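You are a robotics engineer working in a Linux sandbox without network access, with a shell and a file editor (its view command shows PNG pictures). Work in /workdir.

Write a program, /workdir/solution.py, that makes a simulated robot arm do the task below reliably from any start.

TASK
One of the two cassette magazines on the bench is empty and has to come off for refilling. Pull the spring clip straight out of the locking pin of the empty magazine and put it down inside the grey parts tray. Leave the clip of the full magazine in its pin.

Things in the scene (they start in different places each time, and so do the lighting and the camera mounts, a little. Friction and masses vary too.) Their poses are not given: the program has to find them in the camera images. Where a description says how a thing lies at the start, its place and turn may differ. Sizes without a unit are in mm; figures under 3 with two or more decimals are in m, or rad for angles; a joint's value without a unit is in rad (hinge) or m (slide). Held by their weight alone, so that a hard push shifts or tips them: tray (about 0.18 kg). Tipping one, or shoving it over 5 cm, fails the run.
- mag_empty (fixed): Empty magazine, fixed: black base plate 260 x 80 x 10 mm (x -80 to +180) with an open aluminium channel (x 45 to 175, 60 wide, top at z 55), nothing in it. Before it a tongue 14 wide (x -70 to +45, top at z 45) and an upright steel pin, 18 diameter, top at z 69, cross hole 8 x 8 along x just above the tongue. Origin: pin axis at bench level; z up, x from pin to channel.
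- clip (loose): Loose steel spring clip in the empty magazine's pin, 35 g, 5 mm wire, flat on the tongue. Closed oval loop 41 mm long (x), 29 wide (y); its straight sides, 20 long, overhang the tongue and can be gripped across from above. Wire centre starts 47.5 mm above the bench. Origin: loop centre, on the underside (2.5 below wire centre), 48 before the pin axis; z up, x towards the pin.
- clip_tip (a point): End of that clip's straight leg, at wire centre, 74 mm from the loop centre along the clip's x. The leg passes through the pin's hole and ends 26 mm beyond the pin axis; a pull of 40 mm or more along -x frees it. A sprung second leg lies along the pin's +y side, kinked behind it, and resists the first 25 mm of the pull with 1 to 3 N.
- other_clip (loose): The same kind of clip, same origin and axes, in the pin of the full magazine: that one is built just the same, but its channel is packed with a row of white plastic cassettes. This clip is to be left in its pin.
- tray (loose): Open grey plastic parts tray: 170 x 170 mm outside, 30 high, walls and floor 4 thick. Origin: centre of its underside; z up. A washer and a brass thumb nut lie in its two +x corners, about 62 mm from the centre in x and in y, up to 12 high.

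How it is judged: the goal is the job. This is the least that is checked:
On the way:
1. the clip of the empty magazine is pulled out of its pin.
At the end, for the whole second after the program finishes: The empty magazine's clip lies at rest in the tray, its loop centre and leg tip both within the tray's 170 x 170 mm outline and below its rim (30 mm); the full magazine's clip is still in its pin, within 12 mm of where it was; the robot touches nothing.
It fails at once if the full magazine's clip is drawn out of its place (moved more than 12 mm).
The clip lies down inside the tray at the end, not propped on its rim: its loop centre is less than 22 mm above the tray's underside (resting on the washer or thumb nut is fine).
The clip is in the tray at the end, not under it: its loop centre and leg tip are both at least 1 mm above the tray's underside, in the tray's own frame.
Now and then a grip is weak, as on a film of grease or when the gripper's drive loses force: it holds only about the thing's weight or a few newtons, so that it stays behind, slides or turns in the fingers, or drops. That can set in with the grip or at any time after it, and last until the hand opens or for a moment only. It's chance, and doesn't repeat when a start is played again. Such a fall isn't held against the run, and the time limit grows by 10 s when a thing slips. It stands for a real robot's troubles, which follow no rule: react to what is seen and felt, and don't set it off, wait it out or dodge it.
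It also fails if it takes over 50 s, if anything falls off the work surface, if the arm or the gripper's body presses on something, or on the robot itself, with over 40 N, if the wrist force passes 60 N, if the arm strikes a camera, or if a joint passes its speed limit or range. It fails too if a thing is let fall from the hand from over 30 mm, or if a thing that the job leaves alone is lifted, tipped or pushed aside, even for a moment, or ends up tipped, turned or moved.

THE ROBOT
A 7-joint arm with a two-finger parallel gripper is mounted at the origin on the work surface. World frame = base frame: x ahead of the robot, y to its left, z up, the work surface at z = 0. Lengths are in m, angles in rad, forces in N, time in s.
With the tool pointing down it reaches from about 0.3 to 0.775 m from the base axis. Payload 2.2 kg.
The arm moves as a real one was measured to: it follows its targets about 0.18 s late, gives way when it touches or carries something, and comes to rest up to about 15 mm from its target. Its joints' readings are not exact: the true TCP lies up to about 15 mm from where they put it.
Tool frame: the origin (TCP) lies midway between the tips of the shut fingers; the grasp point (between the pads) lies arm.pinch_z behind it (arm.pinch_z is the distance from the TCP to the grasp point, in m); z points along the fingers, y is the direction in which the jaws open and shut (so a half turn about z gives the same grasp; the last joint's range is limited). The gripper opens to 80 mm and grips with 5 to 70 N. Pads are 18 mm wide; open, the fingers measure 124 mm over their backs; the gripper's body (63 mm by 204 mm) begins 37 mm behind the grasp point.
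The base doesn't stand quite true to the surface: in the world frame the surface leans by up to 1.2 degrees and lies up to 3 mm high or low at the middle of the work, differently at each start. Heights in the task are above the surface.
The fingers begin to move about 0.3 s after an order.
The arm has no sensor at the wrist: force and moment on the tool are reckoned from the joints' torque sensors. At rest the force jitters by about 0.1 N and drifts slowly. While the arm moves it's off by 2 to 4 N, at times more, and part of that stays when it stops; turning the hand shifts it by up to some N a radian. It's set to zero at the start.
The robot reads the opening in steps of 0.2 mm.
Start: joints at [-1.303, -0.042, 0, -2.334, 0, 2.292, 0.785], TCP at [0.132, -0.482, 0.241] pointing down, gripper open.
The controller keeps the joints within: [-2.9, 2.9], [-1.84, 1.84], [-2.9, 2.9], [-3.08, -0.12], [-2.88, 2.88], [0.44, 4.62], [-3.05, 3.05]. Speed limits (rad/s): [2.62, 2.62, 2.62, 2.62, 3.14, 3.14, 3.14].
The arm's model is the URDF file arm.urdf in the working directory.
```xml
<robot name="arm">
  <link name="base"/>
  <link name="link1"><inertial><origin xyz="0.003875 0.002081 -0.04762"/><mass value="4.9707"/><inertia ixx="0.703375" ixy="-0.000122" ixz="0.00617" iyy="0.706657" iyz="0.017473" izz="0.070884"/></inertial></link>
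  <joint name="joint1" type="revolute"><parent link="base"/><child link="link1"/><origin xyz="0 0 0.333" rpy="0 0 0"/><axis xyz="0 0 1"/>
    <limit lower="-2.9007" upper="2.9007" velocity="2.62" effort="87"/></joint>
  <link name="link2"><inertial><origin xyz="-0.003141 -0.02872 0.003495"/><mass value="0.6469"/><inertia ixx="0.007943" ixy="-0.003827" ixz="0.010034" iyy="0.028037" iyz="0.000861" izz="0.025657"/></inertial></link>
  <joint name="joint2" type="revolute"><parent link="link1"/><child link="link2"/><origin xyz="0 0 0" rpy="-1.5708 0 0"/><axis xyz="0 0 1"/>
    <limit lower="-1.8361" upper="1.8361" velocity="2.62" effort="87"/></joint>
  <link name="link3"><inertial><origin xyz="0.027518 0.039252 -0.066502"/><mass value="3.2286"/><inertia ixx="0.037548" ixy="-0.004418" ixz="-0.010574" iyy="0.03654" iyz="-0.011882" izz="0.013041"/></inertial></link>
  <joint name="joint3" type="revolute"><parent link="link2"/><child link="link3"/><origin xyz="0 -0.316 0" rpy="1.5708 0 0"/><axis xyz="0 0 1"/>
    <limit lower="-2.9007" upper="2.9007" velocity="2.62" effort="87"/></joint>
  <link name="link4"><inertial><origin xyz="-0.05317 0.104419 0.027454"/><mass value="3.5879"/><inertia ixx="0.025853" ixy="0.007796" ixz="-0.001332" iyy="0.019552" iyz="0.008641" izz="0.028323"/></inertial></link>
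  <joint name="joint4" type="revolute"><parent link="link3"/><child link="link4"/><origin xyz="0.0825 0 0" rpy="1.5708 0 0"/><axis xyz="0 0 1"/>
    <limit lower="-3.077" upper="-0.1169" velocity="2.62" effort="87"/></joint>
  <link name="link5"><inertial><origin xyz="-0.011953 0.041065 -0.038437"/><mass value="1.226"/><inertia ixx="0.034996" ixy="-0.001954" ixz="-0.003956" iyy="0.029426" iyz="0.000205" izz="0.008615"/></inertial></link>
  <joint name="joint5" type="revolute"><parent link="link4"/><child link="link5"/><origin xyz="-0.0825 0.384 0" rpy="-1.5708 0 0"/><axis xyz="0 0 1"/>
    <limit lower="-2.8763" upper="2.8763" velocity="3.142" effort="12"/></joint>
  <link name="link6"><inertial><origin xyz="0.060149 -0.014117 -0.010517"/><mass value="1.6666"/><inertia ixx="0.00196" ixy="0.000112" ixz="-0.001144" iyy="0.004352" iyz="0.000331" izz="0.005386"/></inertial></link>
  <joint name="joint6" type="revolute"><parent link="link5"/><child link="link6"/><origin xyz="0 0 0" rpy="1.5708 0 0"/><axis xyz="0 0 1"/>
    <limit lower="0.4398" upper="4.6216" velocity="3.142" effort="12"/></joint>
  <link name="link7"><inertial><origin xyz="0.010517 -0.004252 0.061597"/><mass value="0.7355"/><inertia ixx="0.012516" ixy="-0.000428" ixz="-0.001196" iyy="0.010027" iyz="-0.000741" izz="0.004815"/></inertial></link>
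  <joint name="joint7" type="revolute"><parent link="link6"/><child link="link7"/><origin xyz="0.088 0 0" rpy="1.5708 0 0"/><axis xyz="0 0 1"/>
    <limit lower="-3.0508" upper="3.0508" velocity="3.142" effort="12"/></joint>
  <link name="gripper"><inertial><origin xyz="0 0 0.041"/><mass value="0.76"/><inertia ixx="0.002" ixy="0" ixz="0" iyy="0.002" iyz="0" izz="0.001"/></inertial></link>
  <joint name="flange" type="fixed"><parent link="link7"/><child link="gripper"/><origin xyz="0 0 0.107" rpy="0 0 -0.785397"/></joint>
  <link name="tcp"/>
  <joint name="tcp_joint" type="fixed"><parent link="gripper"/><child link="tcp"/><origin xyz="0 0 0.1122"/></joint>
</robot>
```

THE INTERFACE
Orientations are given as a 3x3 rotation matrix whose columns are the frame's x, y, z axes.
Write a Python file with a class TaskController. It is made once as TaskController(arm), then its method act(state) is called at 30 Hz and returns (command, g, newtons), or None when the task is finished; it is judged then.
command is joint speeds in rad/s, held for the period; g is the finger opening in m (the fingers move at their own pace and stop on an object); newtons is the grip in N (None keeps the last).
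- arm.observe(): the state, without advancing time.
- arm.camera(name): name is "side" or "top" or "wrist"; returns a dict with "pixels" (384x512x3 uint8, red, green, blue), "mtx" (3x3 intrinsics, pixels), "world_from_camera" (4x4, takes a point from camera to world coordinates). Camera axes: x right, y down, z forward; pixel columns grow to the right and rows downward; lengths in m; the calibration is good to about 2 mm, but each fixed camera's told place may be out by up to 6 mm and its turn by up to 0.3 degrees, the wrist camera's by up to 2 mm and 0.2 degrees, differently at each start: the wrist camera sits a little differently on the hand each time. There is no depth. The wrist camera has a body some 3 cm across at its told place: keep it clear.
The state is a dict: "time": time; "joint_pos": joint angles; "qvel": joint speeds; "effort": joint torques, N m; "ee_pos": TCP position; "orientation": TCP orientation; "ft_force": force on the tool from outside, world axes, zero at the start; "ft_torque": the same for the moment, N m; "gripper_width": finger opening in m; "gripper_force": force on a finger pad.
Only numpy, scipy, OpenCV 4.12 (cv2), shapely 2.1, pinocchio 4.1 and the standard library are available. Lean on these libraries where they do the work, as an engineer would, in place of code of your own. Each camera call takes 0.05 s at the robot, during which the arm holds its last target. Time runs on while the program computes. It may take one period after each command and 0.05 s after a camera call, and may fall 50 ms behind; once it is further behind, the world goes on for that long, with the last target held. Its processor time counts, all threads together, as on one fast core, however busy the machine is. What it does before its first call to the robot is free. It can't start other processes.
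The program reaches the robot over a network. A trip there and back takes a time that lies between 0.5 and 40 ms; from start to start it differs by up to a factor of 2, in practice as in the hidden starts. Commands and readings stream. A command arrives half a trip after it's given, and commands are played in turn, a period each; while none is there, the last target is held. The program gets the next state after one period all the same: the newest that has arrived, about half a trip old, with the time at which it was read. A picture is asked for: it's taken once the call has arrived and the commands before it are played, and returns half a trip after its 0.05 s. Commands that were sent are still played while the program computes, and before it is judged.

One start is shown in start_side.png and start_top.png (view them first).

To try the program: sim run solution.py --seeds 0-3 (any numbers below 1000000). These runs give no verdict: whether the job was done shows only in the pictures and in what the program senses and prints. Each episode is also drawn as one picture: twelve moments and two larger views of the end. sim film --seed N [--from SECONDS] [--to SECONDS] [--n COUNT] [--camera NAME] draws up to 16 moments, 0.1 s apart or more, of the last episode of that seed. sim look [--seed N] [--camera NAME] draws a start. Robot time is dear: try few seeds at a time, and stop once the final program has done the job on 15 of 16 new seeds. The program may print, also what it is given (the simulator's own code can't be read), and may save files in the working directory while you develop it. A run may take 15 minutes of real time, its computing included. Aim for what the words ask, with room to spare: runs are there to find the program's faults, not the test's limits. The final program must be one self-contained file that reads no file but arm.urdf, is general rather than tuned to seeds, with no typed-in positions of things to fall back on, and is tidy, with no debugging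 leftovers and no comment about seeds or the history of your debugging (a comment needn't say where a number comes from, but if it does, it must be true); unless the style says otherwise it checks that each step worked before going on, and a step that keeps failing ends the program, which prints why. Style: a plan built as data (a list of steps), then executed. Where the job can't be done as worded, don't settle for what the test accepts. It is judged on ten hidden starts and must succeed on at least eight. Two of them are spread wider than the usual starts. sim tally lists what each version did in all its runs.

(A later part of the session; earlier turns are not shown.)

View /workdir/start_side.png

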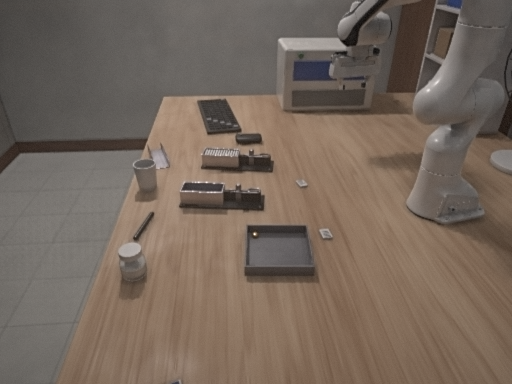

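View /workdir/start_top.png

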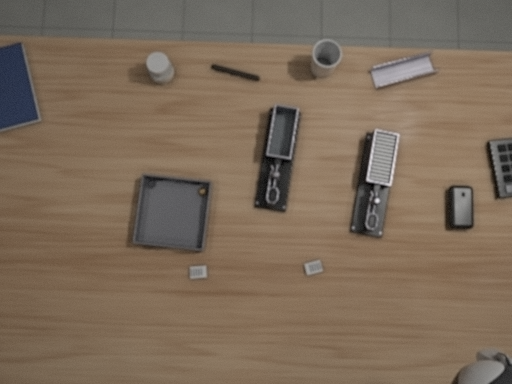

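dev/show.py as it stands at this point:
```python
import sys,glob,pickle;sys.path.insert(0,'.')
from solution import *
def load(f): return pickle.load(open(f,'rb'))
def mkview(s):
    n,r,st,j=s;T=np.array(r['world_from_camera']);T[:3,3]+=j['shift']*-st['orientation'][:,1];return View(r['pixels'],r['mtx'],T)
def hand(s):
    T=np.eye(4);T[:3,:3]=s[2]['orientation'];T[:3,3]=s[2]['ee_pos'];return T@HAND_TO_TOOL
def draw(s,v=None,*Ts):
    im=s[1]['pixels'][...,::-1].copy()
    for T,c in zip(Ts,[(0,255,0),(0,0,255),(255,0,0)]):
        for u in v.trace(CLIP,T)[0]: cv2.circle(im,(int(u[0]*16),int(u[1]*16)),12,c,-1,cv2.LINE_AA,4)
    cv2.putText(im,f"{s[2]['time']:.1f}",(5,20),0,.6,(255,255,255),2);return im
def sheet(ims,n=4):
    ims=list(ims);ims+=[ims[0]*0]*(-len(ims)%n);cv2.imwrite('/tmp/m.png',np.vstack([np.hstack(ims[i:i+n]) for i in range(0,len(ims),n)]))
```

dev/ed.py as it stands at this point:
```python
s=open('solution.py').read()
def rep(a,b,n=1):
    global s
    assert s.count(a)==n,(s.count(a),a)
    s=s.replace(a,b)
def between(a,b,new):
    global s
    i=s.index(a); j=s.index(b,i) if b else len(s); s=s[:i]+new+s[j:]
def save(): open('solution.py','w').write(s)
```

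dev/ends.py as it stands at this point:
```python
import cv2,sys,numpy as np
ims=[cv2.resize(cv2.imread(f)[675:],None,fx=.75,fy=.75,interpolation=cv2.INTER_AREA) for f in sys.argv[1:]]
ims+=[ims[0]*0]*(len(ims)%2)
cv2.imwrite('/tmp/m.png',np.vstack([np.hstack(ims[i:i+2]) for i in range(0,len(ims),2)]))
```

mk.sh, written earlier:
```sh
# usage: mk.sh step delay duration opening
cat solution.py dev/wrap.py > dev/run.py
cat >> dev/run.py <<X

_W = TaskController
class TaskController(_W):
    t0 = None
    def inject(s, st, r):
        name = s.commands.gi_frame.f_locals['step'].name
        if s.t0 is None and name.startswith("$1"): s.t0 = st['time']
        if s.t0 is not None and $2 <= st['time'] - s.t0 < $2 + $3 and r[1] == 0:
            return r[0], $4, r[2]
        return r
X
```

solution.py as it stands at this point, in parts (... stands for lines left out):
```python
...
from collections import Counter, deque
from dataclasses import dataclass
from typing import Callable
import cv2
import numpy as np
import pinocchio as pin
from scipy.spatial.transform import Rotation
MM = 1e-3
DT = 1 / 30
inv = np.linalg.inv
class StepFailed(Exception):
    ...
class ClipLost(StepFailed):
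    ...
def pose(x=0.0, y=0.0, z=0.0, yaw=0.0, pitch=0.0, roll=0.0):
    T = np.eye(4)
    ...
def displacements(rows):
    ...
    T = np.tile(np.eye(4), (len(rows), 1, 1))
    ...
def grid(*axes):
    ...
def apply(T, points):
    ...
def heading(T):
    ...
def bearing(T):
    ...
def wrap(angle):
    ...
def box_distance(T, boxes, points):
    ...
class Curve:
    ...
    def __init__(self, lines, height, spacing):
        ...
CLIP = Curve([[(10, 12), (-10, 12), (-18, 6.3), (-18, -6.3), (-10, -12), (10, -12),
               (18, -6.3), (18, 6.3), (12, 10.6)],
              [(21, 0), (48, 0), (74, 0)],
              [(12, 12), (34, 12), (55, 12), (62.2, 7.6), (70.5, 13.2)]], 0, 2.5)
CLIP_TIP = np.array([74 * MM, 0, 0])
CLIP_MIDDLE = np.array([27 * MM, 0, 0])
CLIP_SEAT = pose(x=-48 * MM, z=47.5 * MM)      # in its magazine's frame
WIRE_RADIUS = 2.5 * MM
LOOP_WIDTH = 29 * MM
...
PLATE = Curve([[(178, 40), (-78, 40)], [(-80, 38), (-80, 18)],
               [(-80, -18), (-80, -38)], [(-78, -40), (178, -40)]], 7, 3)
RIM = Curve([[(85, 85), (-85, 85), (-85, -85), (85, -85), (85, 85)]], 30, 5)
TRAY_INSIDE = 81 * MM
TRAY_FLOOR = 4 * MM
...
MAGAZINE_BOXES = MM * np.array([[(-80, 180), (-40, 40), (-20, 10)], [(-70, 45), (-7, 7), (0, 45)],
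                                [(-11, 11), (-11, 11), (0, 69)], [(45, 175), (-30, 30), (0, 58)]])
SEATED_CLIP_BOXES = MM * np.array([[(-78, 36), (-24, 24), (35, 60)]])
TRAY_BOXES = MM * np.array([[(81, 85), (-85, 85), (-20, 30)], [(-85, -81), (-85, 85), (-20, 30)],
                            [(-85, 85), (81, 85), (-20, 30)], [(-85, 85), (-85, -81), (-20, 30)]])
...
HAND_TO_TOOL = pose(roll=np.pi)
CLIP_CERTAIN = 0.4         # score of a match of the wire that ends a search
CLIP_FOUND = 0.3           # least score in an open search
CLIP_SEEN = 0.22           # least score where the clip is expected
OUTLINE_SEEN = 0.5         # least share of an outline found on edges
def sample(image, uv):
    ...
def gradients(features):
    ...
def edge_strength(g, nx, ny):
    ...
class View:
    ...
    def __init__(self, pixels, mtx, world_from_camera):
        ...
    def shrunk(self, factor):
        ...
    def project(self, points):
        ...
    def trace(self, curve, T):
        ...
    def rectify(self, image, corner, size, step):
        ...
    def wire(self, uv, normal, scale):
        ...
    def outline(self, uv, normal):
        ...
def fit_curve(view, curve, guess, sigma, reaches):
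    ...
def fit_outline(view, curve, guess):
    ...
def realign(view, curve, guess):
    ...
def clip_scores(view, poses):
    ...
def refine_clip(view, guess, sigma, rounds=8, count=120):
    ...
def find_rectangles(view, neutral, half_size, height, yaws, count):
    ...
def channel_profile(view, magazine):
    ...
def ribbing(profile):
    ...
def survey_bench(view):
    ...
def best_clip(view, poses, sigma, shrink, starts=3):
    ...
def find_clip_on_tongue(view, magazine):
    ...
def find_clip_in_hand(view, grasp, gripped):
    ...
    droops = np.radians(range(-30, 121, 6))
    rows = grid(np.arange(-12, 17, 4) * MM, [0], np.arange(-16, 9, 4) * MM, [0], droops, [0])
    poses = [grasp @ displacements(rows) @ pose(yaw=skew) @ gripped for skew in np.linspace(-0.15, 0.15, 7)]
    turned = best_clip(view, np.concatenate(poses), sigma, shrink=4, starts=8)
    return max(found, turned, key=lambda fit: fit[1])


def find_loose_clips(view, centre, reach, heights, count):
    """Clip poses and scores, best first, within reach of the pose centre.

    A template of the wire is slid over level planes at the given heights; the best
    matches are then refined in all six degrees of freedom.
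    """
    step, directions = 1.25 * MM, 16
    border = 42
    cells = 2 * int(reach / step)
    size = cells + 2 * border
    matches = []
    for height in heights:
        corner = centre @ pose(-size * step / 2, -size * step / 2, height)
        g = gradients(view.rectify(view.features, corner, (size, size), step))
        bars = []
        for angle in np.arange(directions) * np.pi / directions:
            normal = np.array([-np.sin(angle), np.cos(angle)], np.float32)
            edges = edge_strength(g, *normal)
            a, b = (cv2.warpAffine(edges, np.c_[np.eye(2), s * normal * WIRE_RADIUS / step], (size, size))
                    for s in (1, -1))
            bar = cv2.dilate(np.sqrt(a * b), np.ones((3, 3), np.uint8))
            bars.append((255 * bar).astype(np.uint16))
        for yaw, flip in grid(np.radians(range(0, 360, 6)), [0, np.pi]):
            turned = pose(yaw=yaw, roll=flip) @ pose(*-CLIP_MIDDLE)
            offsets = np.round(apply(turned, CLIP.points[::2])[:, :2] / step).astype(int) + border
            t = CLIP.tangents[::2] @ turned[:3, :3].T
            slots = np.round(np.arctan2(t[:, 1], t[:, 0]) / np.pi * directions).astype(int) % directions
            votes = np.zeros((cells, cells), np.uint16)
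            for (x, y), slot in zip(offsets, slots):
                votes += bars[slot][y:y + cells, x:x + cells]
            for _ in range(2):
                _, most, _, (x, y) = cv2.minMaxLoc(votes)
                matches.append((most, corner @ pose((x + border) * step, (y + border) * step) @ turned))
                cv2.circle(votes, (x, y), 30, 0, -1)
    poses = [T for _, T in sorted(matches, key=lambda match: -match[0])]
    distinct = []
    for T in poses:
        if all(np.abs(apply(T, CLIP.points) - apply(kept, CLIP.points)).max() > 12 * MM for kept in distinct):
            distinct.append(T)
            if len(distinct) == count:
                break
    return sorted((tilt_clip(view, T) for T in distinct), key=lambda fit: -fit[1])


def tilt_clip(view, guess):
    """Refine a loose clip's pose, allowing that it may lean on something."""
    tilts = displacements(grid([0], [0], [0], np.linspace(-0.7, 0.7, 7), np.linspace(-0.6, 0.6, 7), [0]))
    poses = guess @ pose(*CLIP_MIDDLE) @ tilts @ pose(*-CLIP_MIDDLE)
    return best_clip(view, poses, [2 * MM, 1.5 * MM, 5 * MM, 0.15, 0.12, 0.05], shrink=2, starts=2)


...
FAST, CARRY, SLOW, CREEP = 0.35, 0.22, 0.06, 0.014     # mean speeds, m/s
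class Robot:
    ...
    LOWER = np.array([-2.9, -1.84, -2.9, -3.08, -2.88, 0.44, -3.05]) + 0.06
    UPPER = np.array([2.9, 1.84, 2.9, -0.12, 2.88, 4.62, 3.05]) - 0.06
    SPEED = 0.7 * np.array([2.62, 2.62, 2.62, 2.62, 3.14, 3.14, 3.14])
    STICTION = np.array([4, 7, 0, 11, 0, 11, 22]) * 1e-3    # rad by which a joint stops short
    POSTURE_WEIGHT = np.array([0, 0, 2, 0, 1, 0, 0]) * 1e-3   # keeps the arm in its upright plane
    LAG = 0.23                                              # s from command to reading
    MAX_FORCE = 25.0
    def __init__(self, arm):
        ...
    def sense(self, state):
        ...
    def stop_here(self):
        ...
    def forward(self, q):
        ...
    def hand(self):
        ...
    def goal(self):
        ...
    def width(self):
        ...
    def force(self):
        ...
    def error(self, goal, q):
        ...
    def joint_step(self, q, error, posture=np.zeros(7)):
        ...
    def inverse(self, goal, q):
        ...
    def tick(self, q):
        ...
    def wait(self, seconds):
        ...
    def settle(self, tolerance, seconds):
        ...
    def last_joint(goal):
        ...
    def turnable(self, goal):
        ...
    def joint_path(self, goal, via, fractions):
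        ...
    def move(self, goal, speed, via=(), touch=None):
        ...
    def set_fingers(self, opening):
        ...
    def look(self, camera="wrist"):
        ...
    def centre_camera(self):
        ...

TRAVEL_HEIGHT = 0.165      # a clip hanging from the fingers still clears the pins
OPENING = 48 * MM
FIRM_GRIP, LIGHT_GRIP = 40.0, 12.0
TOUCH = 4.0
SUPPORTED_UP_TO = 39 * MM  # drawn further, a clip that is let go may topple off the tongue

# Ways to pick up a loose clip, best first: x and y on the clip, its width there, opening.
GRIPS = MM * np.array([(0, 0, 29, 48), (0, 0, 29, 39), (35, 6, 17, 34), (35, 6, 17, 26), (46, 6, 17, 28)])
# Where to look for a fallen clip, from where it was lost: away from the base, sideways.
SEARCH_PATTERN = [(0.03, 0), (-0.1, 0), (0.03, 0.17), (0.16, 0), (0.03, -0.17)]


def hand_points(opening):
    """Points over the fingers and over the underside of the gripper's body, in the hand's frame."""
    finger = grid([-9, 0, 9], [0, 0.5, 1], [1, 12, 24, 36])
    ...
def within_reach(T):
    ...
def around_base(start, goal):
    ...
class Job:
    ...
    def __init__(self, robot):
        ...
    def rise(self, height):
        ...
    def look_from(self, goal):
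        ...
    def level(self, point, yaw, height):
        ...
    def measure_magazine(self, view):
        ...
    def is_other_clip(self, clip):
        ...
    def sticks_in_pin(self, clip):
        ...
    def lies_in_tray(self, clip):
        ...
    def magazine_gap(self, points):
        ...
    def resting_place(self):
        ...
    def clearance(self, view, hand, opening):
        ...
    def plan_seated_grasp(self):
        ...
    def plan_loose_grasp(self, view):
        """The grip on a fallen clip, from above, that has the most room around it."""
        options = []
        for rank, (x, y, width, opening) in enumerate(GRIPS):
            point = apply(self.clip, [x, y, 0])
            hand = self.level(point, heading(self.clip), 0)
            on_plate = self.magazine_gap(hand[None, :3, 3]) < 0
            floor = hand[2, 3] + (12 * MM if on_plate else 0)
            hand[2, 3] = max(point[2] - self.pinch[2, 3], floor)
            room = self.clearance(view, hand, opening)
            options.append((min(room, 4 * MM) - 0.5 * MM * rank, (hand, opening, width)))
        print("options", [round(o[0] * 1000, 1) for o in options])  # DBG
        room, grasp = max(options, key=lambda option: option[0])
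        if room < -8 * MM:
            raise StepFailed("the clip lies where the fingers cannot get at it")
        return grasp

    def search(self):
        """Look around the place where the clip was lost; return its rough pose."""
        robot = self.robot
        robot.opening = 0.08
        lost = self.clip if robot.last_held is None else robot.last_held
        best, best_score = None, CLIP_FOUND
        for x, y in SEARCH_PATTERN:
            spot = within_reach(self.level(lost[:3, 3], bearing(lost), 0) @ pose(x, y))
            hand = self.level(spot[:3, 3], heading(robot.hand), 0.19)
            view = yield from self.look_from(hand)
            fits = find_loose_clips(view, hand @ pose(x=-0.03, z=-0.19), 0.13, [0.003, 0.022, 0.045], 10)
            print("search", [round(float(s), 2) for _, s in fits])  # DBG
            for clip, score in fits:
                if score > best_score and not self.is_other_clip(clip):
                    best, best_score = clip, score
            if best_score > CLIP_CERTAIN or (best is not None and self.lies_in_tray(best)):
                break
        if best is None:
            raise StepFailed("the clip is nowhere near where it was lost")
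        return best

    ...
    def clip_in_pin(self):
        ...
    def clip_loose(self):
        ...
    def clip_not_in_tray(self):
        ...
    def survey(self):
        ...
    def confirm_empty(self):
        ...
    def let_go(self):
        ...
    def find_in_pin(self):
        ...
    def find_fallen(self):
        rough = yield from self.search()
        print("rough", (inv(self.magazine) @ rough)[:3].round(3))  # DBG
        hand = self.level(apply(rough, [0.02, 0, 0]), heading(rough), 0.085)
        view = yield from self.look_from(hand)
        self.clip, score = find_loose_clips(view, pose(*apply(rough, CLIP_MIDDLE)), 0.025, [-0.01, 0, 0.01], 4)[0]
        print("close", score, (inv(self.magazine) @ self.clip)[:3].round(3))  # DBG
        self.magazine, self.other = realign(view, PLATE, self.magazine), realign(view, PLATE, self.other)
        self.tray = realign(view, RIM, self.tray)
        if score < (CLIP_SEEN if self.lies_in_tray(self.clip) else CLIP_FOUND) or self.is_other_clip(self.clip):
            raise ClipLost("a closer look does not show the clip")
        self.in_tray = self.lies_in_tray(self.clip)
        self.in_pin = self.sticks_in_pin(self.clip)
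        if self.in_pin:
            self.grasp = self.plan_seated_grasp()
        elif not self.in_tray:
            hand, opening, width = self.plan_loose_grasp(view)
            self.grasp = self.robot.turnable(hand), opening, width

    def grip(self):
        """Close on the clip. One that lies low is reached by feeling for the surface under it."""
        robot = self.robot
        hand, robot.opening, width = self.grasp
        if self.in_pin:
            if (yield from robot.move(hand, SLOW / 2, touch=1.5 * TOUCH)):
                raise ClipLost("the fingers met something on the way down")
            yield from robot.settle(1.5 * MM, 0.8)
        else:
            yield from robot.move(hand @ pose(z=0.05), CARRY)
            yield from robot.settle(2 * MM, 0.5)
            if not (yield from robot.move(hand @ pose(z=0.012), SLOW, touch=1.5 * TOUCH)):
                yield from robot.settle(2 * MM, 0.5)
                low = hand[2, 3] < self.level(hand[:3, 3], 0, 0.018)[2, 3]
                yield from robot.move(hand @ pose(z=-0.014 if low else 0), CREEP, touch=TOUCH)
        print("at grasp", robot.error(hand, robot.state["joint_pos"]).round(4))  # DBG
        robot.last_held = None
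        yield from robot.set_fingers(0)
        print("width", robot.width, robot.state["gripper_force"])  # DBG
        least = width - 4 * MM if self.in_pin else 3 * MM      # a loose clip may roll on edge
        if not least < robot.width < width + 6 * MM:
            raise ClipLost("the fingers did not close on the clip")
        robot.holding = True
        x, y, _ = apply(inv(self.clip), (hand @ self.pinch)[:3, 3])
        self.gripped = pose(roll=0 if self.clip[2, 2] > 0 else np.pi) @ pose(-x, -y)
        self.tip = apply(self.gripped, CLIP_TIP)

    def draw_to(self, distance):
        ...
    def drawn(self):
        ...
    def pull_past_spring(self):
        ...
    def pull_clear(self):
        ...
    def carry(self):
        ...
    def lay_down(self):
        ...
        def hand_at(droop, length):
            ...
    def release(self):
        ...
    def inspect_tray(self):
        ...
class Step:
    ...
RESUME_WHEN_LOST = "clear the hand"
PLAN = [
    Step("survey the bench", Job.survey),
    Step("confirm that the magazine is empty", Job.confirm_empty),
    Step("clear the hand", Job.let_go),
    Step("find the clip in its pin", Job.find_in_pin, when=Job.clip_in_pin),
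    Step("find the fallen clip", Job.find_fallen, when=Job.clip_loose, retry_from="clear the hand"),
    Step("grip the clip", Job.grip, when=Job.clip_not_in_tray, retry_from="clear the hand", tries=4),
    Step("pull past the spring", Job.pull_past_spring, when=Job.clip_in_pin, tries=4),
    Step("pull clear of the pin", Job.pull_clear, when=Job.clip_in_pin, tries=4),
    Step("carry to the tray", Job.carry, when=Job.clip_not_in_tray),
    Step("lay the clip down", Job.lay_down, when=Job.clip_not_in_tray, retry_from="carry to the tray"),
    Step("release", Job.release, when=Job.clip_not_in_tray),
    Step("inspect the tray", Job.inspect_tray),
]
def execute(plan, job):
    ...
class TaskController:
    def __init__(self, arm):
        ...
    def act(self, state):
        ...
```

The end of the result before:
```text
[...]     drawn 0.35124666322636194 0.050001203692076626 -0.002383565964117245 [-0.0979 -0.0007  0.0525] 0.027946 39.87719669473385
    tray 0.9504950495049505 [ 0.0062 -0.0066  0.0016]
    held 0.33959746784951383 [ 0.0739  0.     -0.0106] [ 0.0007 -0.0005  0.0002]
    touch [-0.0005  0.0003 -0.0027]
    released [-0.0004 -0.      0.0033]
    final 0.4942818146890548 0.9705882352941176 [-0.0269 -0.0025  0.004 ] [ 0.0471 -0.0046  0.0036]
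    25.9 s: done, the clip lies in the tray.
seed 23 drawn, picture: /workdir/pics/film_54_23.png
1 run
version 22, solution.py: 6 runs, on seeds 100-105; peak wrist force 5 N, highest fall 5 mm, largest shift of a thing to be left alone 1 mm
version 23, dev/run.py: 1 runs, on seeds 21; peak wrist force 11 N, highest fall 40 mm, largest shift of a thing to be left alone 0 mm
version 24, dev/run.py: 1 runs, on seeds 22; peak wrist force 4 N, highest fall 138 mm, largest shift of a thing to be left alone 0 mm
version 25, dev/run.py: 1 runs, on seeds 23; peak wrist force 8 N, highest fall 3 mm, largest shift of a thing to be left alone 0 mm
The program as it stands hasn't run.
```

```bash
cd /workdir; python3 - <<'E'
import sys;sys.path.insert(0,'dev')
from show import *
log,shots=load('data/r_1799215518844034974.pkl')
ims=[draw(s) for s in shots[6:10]]
j=shots[9][3];print((inv(j['other'])@j['clip']).round(3))
log,shots=load('data/r_1799215467480707956.pkl');ims+=[draw(s) for s in shots[-4:]]
sheet(ims)
E
```

View /tmp/m.png

```text
[[ 0.974 -0.223 -0.034 -0.081]
 [ 0.224  0.974  0.024 -0.08 ]
 [ 0.027 -0.031  0.999 -0.   ]
 [ 0.     0.     0.     1.   ]]
```

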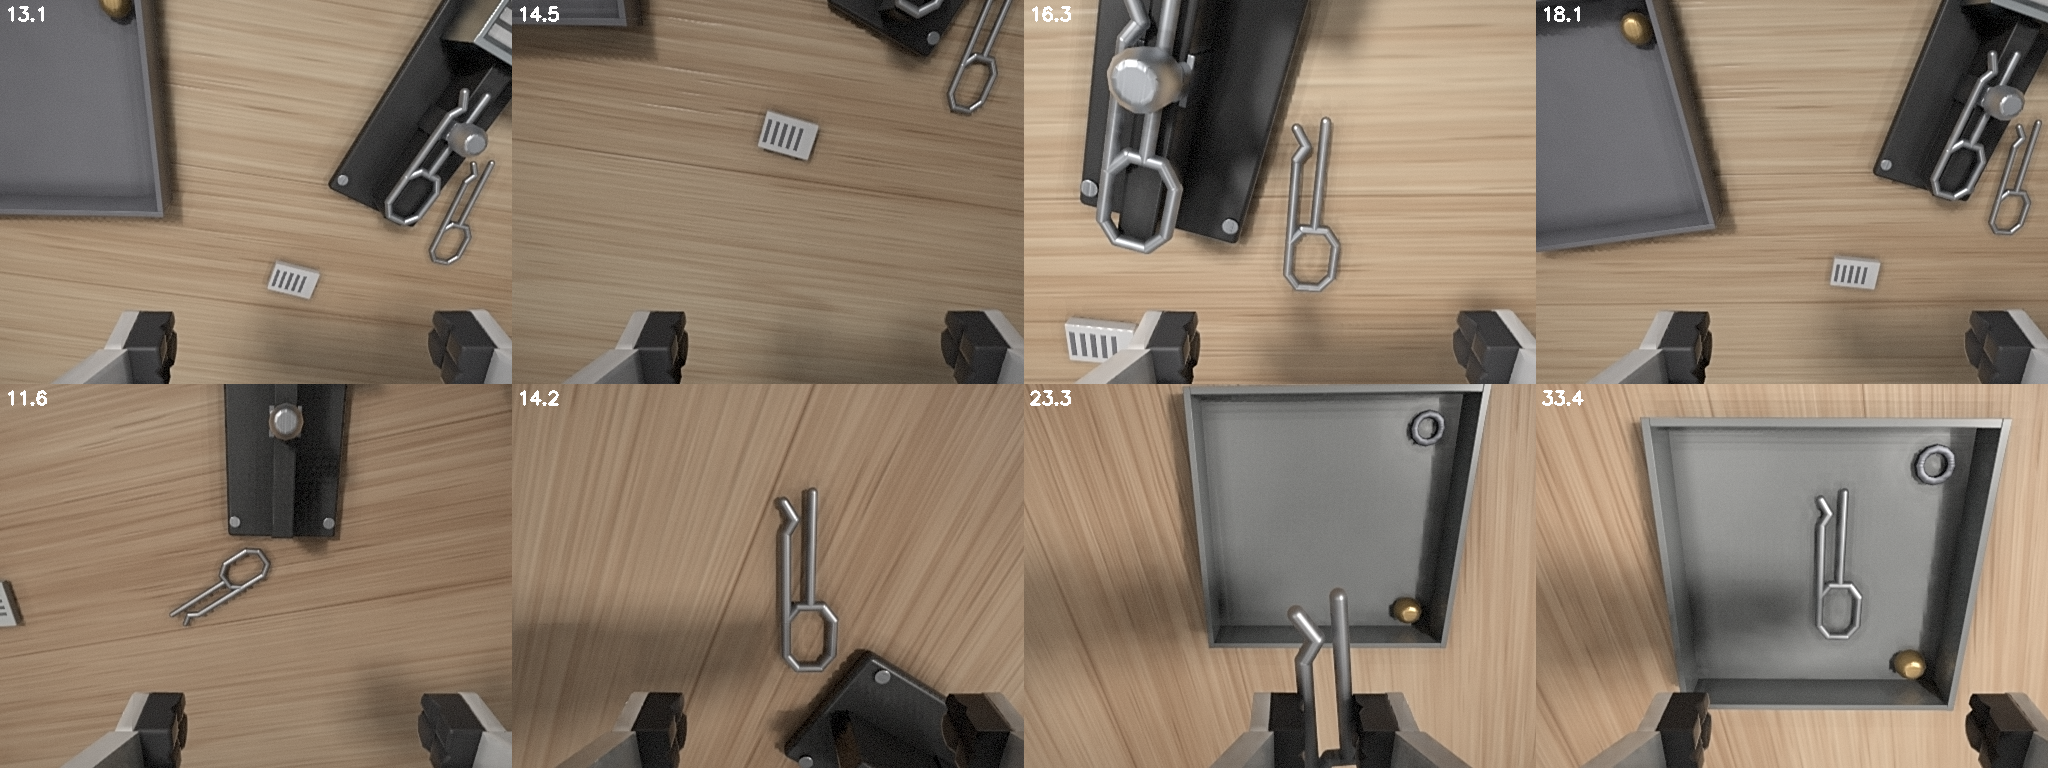

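```bash
cd /workdir; python3 - <<'E'
import sys;sys.path.insert(0,'dev')
from ed import *
between("# Ways to pick up","# Where to look",'''# Ways to pick up a loose clip, best first: the grasp's pose on the clip, its width there, opening.
GRIPS = [(pose(x * MM, y * MM, yaw=np.radians(turn)), width * MM, opening * MM)
         for x, y, turn, width, opening in [
             (0, 0, 0, 29, 48), (0, 0, 0, 29, 39), (-7, 0, 0, 29, 42),      # across the loop
             (0, 0, 35.5, 36, 50),                                          # across two corners
             (35, 6, 0, 17, 34), (35, 6, 0, 17, 26), (46, 6, 0, 17, 28)]]   # across the legs
''')
rep('''        for rank, (x, y, width, opening) in enumerate(GRIPS):
            point = apply(self.clip, [x, y, 0])
            hand = self.level(point, heading(self.clip), 0)
''','''        for rank, (grip, width, opening) in enumerate(GRIPS):
            point = (self.clip @ grip)[:3, 3]
            hand = self.level(point, heading(self.clip @ grip), 0)
''')
rep("min(room, 4 * MM) - 0.5 * MM * rank","min(room, 4 * MM) - 0.4 * MM * rank")
between("        x, y, _ = apply(inv(self.clip), (hand @ self.pinch)","        self.tip = apply(self.gripped",'''        seen = inv(hand @ self.pinch) @ self.clip
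        self.gripped = pose(*seen[:2, 3], yaw=heading(seen), roll=0 if seen[2, 2] > 0 else np.pi)
''')
rep("def find_loose_clips(view, centre, reach, heights, count):","def find_loose_clips(view, centre, reach, heights, count, ignore=lambda clip: False):")
between("    poses = [T for _, T in sorted(matches","def tilt_clip",'''    distinct = []
    for _, T in sorted(matches, key=lambda match: -match[0]):
        wire = apply(T, CLIP.points)
        if not ignore(T) and all(np.abs(wire - apply(kept, CLIP.points)).max() > 12 * MM for kept in distinct):
            distinct.append(T)
            if len(distinct) == count:
                break
    return sorted((tilt_clip(view, T) for T in distinct), key=lambda fit: -fit[1])


''')
rep("            fits = find_loose_clips(view, hand @ pose(x=-0.03, z=-0.19), 0.13, [0.003, 0.022, 0.045], 10)\n",
"            fits = find_loose_clips(view, hand @ pose(x=-0.03, z=-0.19), 0.16, [0.003, 0.022, 0.045],\n                                    count=10, ignore=self.is_other_clip)\n")
rep("        rough = yield from self.search()\n","        rough = yield from self.search()\n        self.robot.last_held = None\n")
save()
E
python3 - <<'E'
import sys,time;sys.path.insert(0,'dev')
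from show import *
log,shots=load('data/r_1799215518844034974.pkl')
class A: pinch_z=.0088
j=Job(Robot(A));vars(j).update({k:v for k,v in shots[9][3].items() if k!='shift'});j.plan_loose_grasp(mkview(shots[8]))
t=time.time();s=shots[6];H=hand(s);print([(round(sc,2),(inv(j.other)@T)[:3,3].round(3)) for T,sc in find_loose_clips(mkview(s),pose(*H[:2,3],j.magazine[2,3],heading(H))@pose(x=-.03),.16,[.003,.022,.045],10,j.is_other_clip)][:2],time.time()-t)
E
sh dev/mk.sh "carry" 1.3 0.3 0.04; sim run dev/run.py --seeds 22 | grep -v '^ *ok'; sim tally | tail -2
```

```text
options [np.float64(-11.8), np.float64(-12.2), np.float64(-8.0), 2.8, np.float64(-14.1), np.float64(-14.5), np.float64(-14.9)]
[(np.float64(0.56), array([-0.075, -0.079,  0.002])), (np.float64(0.53), array([-0.075, -0.077,  0.006]))] 0.5412075519561768
seed 22: ran (30.5 s, 0.95 s of it while the program computed)
  peaks (forces smoothed over 0.04 s; joint_speed as a share of its limit): {'wrist_N': 8.37, 'joint_speed': 0.55}
  printed:
    data/r_1799215657745441154.pkl
    shift -0.0006000000000000033
    plate 1.0 [ 0.0098 -0.0125  0.0063]
    ribbing 52 0.0031242543
    plate 0.989010989010989 [-0.0023  0.0055 -0.0001]
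    clip 0.540704135154073 [-0.0467  0.0006  0.0488]
    at grasp [-0.0001 -0.0014 -0.0004 -0.0007  0.0006 -0.0008]
    width 0.027788999999999998 39.9287121270072
    drawn 0.33229297006436925 0.026153619555911264 -0.002338145217413409 [-0.0741 -0.0007  0.0478] 0.027788999999999998 39.95010699412887
    drawn 0.37533182391519104 0.05423361573831331 -0.002341777898046787 [-0.1022 -0.0009  0.0476] 0.027788999999999998 39.92637469101055
    11.5 s: 'carry to the tray' failed: the clip slipped out of the fingers
    search [0.55, 0.55, 0.52, 0.49, 0.44, 0.36, 0.34, 0.33, 0.29, 0.27]
    rough [[ 0.994  0.097 -0.059 -0.077]
     [-0.098  0.995 -0.016  0.175]
     [ 0.057  0.021  0.998  0.009]]
    close 0.5368875318089137 [[ 0.991  0.137  0.004 -0.088]
     [-0.137  0.99  -0.034  0.172]
     [-0.008  0.033  0.999 -0.001]]
    options [np.float64(-7.3), np.float64(-7.7), np.float64(-3.9), 2.8, np.float64(-13.7), np.float64(-14.1), np.float64(-14.5)]
    at grasp [ 0.0018  0.0003  0.0003  0.0004 -0.0099 -0.0002]
    width 0.033441 38.69452421553433
    tray 0.84 [ 0.0087  0.0054 -0.0012]
    held 0.4392385494211773 [ 0.0679 -0.0409 -0.0048] [ 0.0058 -0.0009 -0.0081]
    touch [-0.0021 -0.0005  0.0013]
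    released [-0.0008 -0.0005  0.0032]
    final 0.4762615345025356 0.9779411764705882 [-0.0142 -0.004   0.0028] [ 0.0461 -0.0469  0.0024]
    28.9 s: done, the clip lies in the tray.
seed 22 drawn, picture: /workdir/pics/film_55_22.png
1 run
version 26, dev/run.py: 1 runs, on seeds 22; peak wrist force 8 N, highest fall 116 mm, largest shift of a thing to be left alone 0 mm
The program as it stands hasn't run.
```

```bash
cd /workdir; cp solution.py dev/debug.py; sed -i '/# DBG/d' solution.py; grep -n 'DBG\|print(\|seed' solution.py; grep -c 'resting_place\|two corners\|neither' solution.py; awk 'length>115{print FNR": "length}' solution.py; python3 -W error -c "import solution"; sim run solution.py --seeds 200-207
```

```text
1033:            print(f"{job.robot.state['time']:.1f} s: '{step.name}' failed: {failure}")
1035:                print(f"Giving up: '{step.name}' failed {step.tries} times.")
1039:    print(f"{job.robot.state['time']:.1f} s: done, the clip lies in the tray.")
4
seed 200: ran (23.01 s, 0.3 s of it while the program computed)
  peaks (forces smoothed over 0.04 s; joint_speed as a share of its limit): {'wrist_N': 3.88, 'joint_speed': 0.31}
  printed:
    21.5 s: done, the clip lies in the tray.
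seed 201: ran (19.94 s, 0.32 s of it while the program computed)
  peaks (forces smoothed over 0.04 s; joint_speed as a share of its limit): {'wrist_N': 6.3, 'joint_speed': 0.4}
  printed:
    18.4 s: done, the clip lies in the tray.
seed 202: ran (20.3 s, 0.31 s of it while the program computed)
  peaks (forces smoothed over 0.04 s; joint_speed as a share of its limit): {'wrist_N': 6.22, 'joint_speed': 0.39}
  printed:
    18.8 s: done, the clip lies in the tray.
seed 203: ran (20.42 s, 0.33 s of it while the program computed)
  peaks (forces smoothed over 0.04 s; joint_speed as a share of its limit): {'wrist_N': 4.82, 'joint_speed': 0.34}
  printed:
    18.8 s: done, the clip lies in the tray.
seed 204: ran (21.38 s, 0.6 s of it while the program computed)
  peaks (forces smoothed over 0.04 s; joint_speed as a share of its limit): {'wrist_N': 4.19, 'joint_speed': 0.35}
  printed:
    19.8 s: done, the clip lies in the tray.
seed 205: ran (20.45 s, 0.28 s of it while the program computed)
  peaks (forces smoothed over 0.04 s; joint_speed as a share of its limit): {'wrist_N': 5.01, 'joint_speed': 0.38}
  printed:
    18.9 s: done, the clip lies in the tray.
seed 206: ran (20.26 s, 0.3 s of it while the program computed)
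  peaks (forces smoothed over 0.04 s; joint_speed as a share of its limit): {'wrist_N': 5.01, 'joint_speed': 0.34}
  printed:
    18.7 s: done, the clip lies in the tray.
seed 207: ran (19.79 s, 0.63 s of it while the program computed)
  peaks (forces smoothed over 0.04 s; joint_speed as a share of its limit): {'wrist_N': 5.82, 'joint_speed': 0.38}
  printed:
    18.2 s: done, the clip lies in the tray.
seed 200 drawn, picture: /workdir/pics/film_63_200.png
seed 201 drawn, picture: /workdir/pics/film_63_201.png
seed 202 drawn, picture: /workdir/pics/film_63_202.png
seed 203 drawn, picture: /workdir/pics/film_63_203.png
seed 204 drawn, picture: /workdir/pics/film_63_204.png
seed 205 drawn, picture: /workdir/pics/film_63_205.png
seed 206 drawn, picture: /workdir/pics/film_63_206.png
seed 207 drawn, picture: /workdir/pics/film_63_207.png
8 run
```

```bash
cd /workdir; sim run solution.py --seeds 208-215 | grep -v 'printed\|drawn'; sim tally | tail -2; python3 dev/ends.py pics/film_*_20[0-7].png; cp /tmp/m.png /tmp/a.png; python3 dev/ends.py pics/film_*_20[89].png pics/film_*_21[0-5].png
```

View /tmp/a.png

View /tmp/m.png

```text
seed 208: ran (21.14 s, 0.34 s of it while the program computed)
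  peaks (forces smoothed over 0.04 s; joint_speed as a share of its limit): {'wrist_N': 4.11, 'joint_speed': 0.32}
    19.6 s: done, the clip lies in the tray.
seed 209: ran (21.29 s, 0.68 s of it while the program computed)
  peaks (forces smoothed over 0.04 s; joint_speed as a share of its limit): {'wrist_N': 6.15, 'joint_speed': 0.38}
    19.7 s: done, the clip lies in the tray.
seed 210: ran (20.28 s, 0.6 s of it while the program computed)
  peaks (forces smoothed over 0.04 s; joint_speed as a share of its limit): {'wrist_N': 5.34, 'joint_speed': 0.4}
    18.8 s: done, the clip lies in the tray.
seed 211: ran (22.23 s, 0.33 s of it while the program computed)
  peaks (forces smoothed over 0.04 s; joint_speed as a share of its limit): {'wrist_N': 4.61, 'joint_speed': 0.3}
    20.7 s: done, the clip lies in the tray.
seed 212: ran (20.31 s, 0.34 s of it while the program computed)
  peaks (forces smoothed over 0.04 s; joint_speed as a share of its limit): {'wrist_N': 5.44, 'joint_speed': 0.34}
    18.8 s: done, the clip lies in the tray.
seed 213: ran (21.72 s, 0.62 s of it while the program computed)
  peaks (forces smoothed over 0.04 s; joint_speed as a share of its limit): {'wrist_N': 4.65, 'joint_speed': 0.34}
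    20.2 s: done, the clip lies in the tray.
seed 214: ran (20.97 s, 0.58 s of it while the program computed)
  peaks (forces smoothed over 0.04 s; joint_speed as a share of its limit): {'wrist_N': 5.77, 'joint_speed': 0.36}
    19.4 s: done, the clip lies in the tray.
seed 215: ran (22.55 s, 0.32 s of it while the program computed)
  peaks (forces smoothed over 0.04 s; joint_speed as a share of its limit): {'wrist_N': 5.65, 'joint_speed': 0.3}
    21.0 s: done, the clip lies in the tray.
8 run
version 26, dev/run.py: 1 runs, on seeds 22; peak wrist force 8 N, highest fall 116 mm, largest shift of a thing to be left alone 0 mm
version 27, solution.py as it stands: 16 runs, on seeds 200-215; peak wrist force 6 N, highest fall 6 mm, largest shift of a thing to be left alone 2 mm
```

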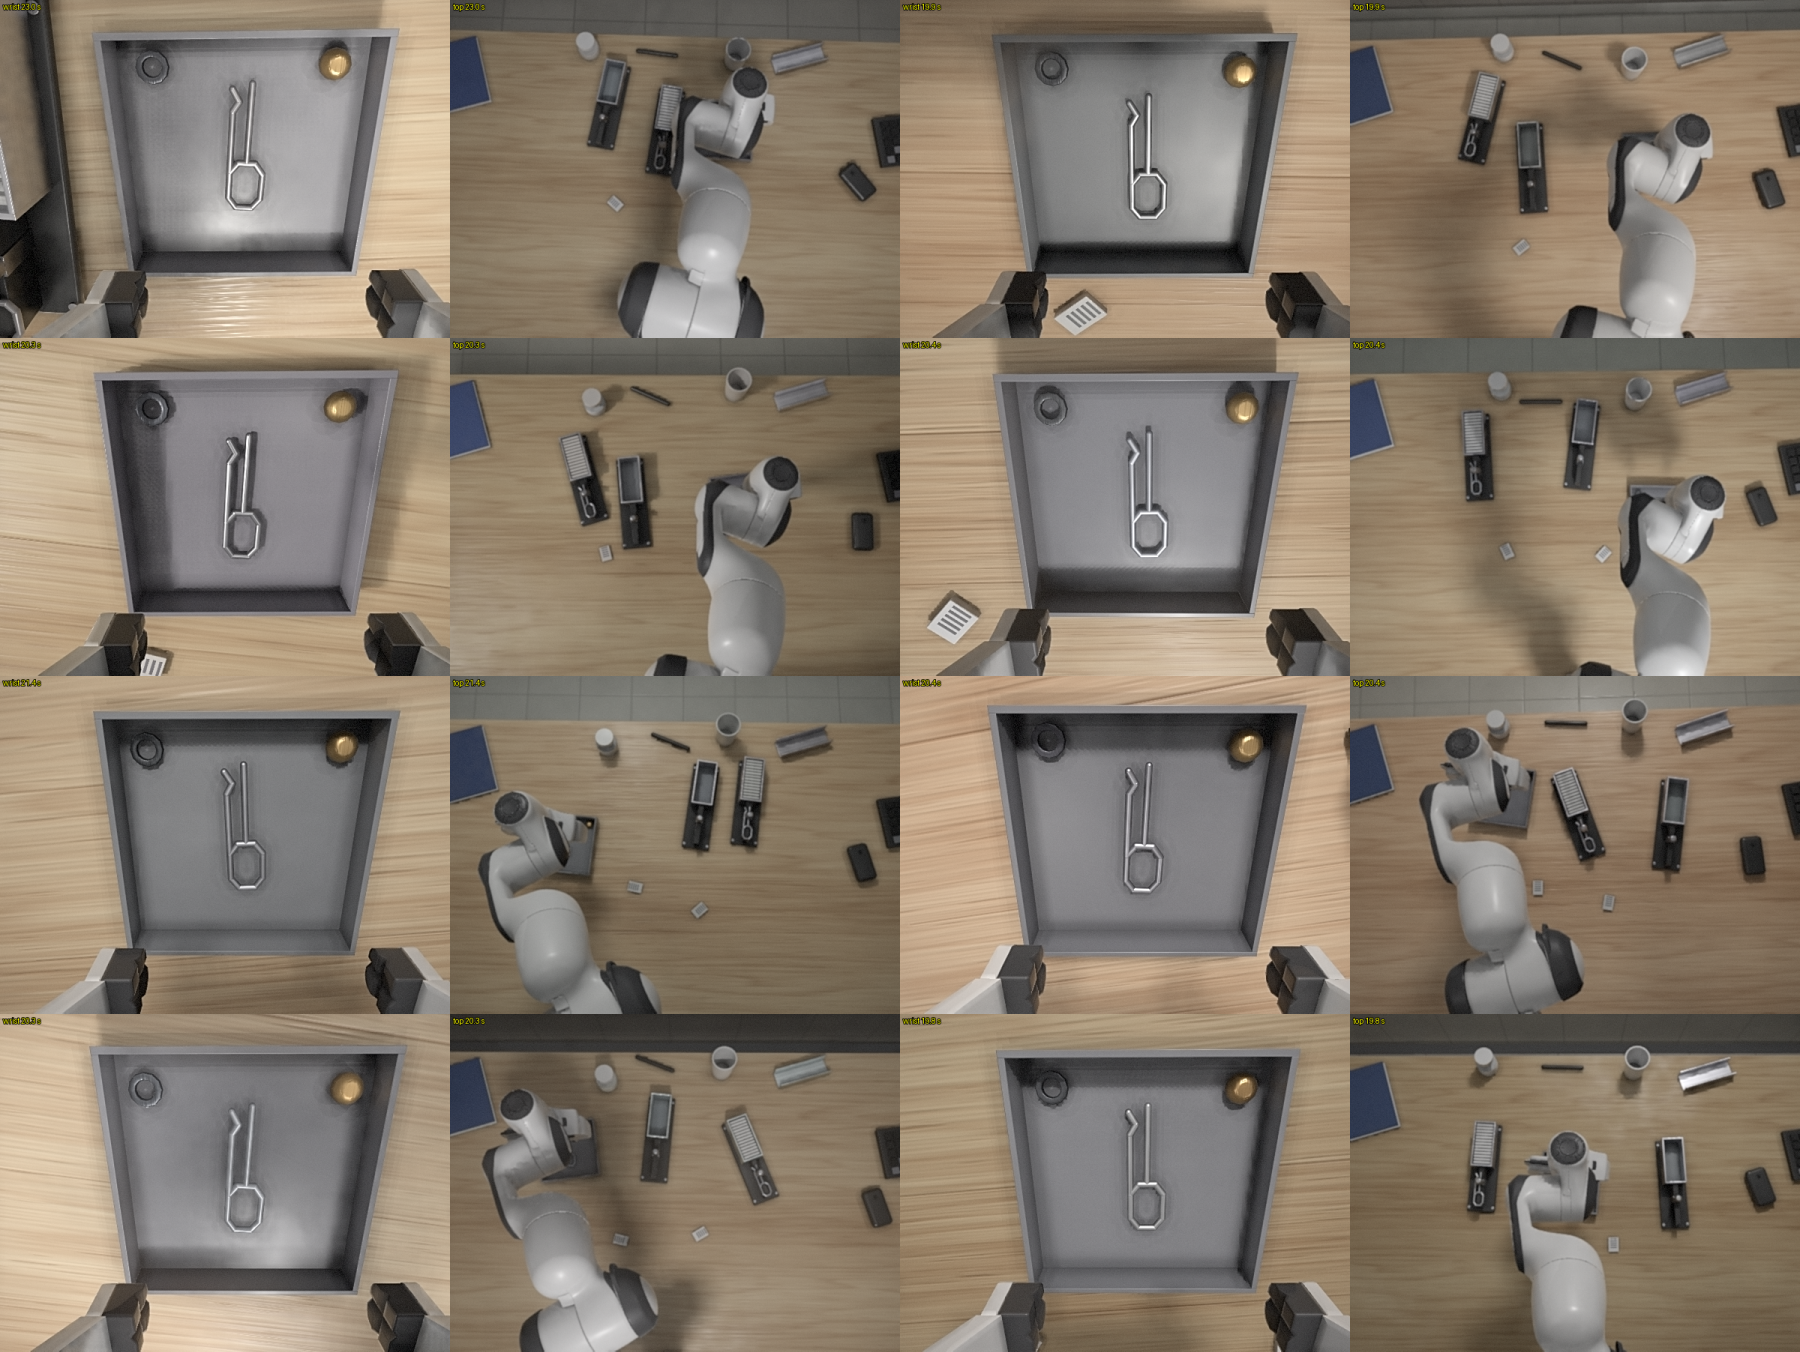

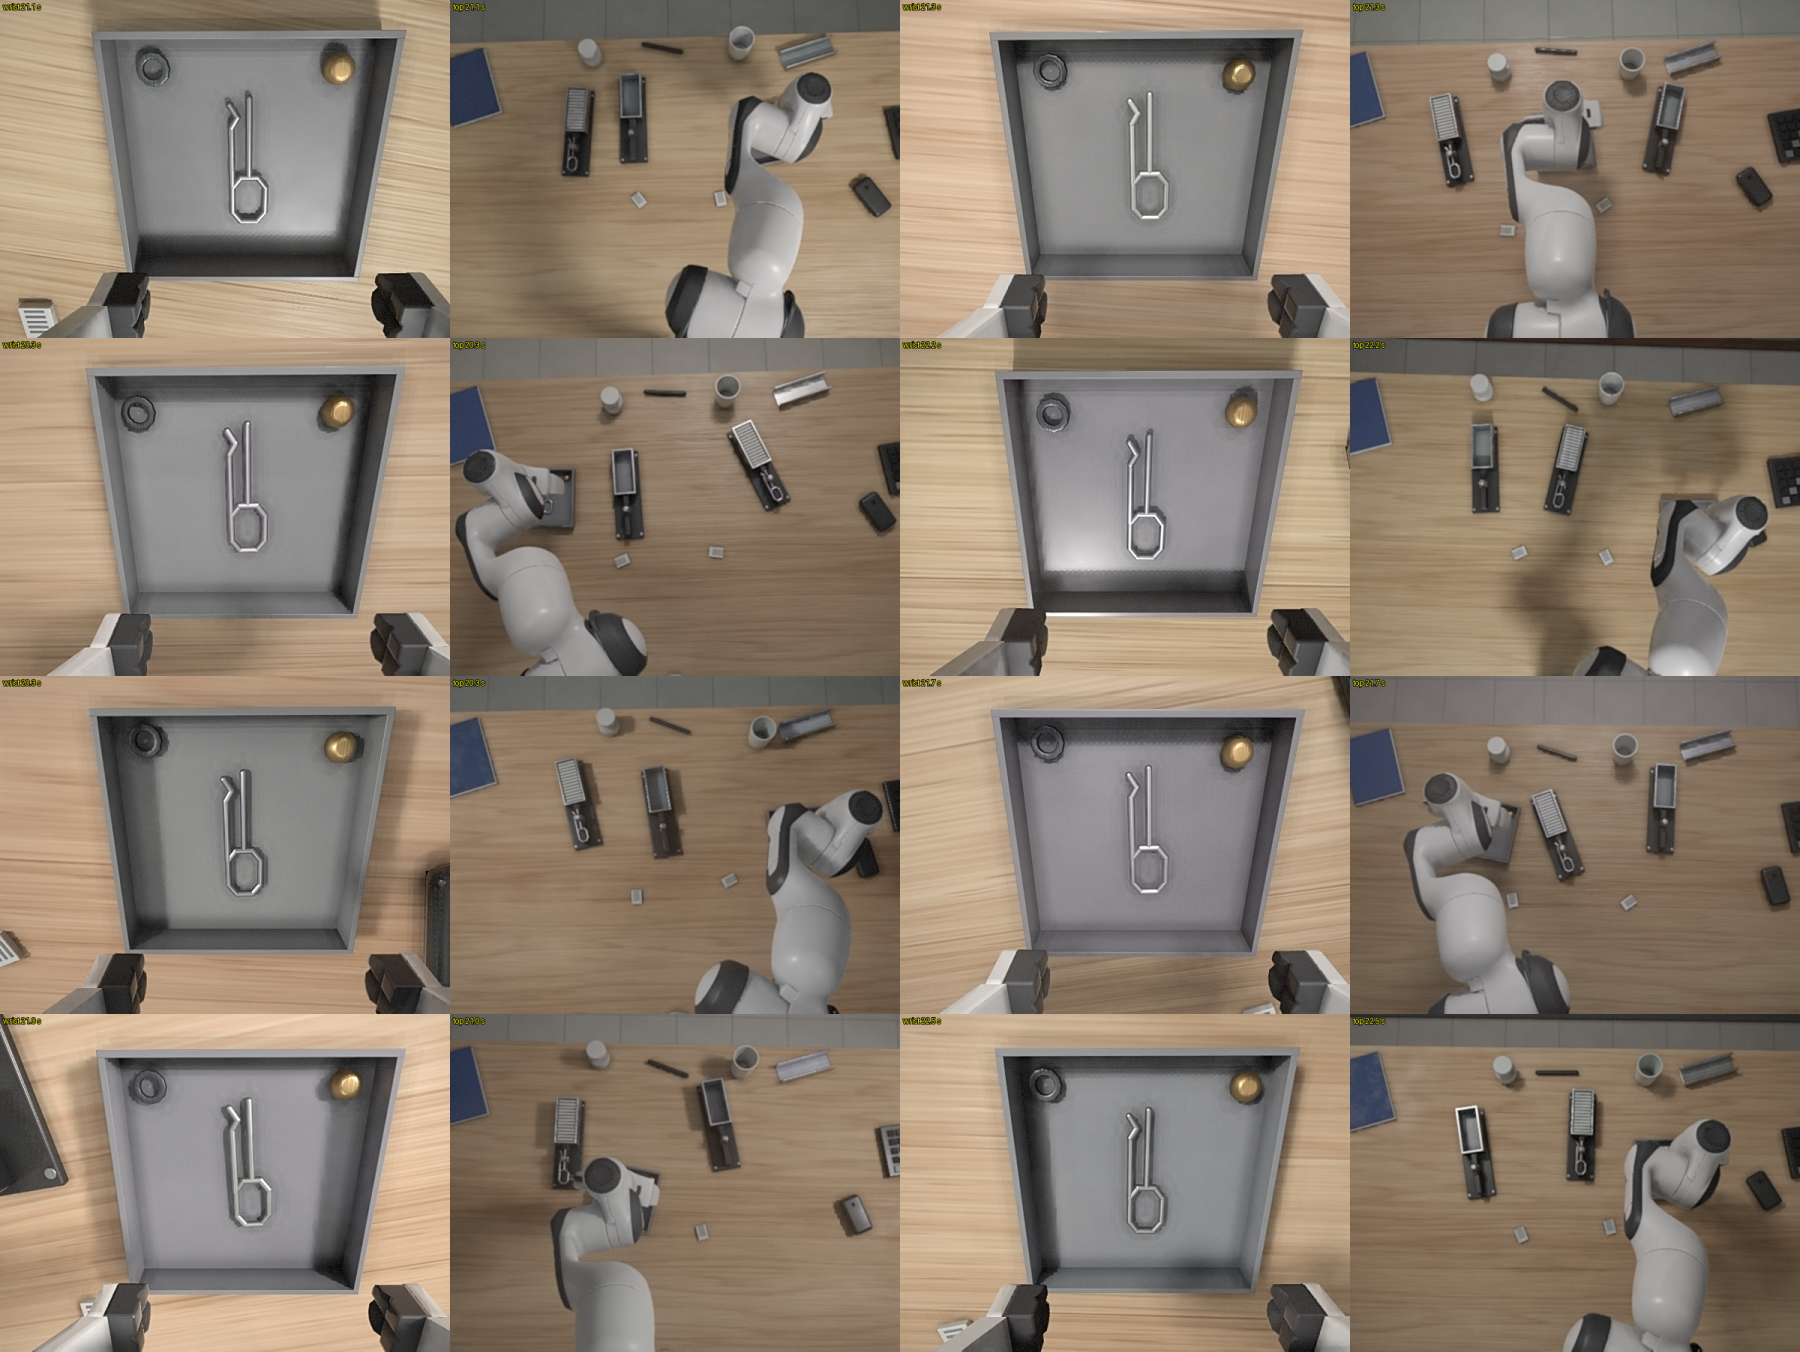

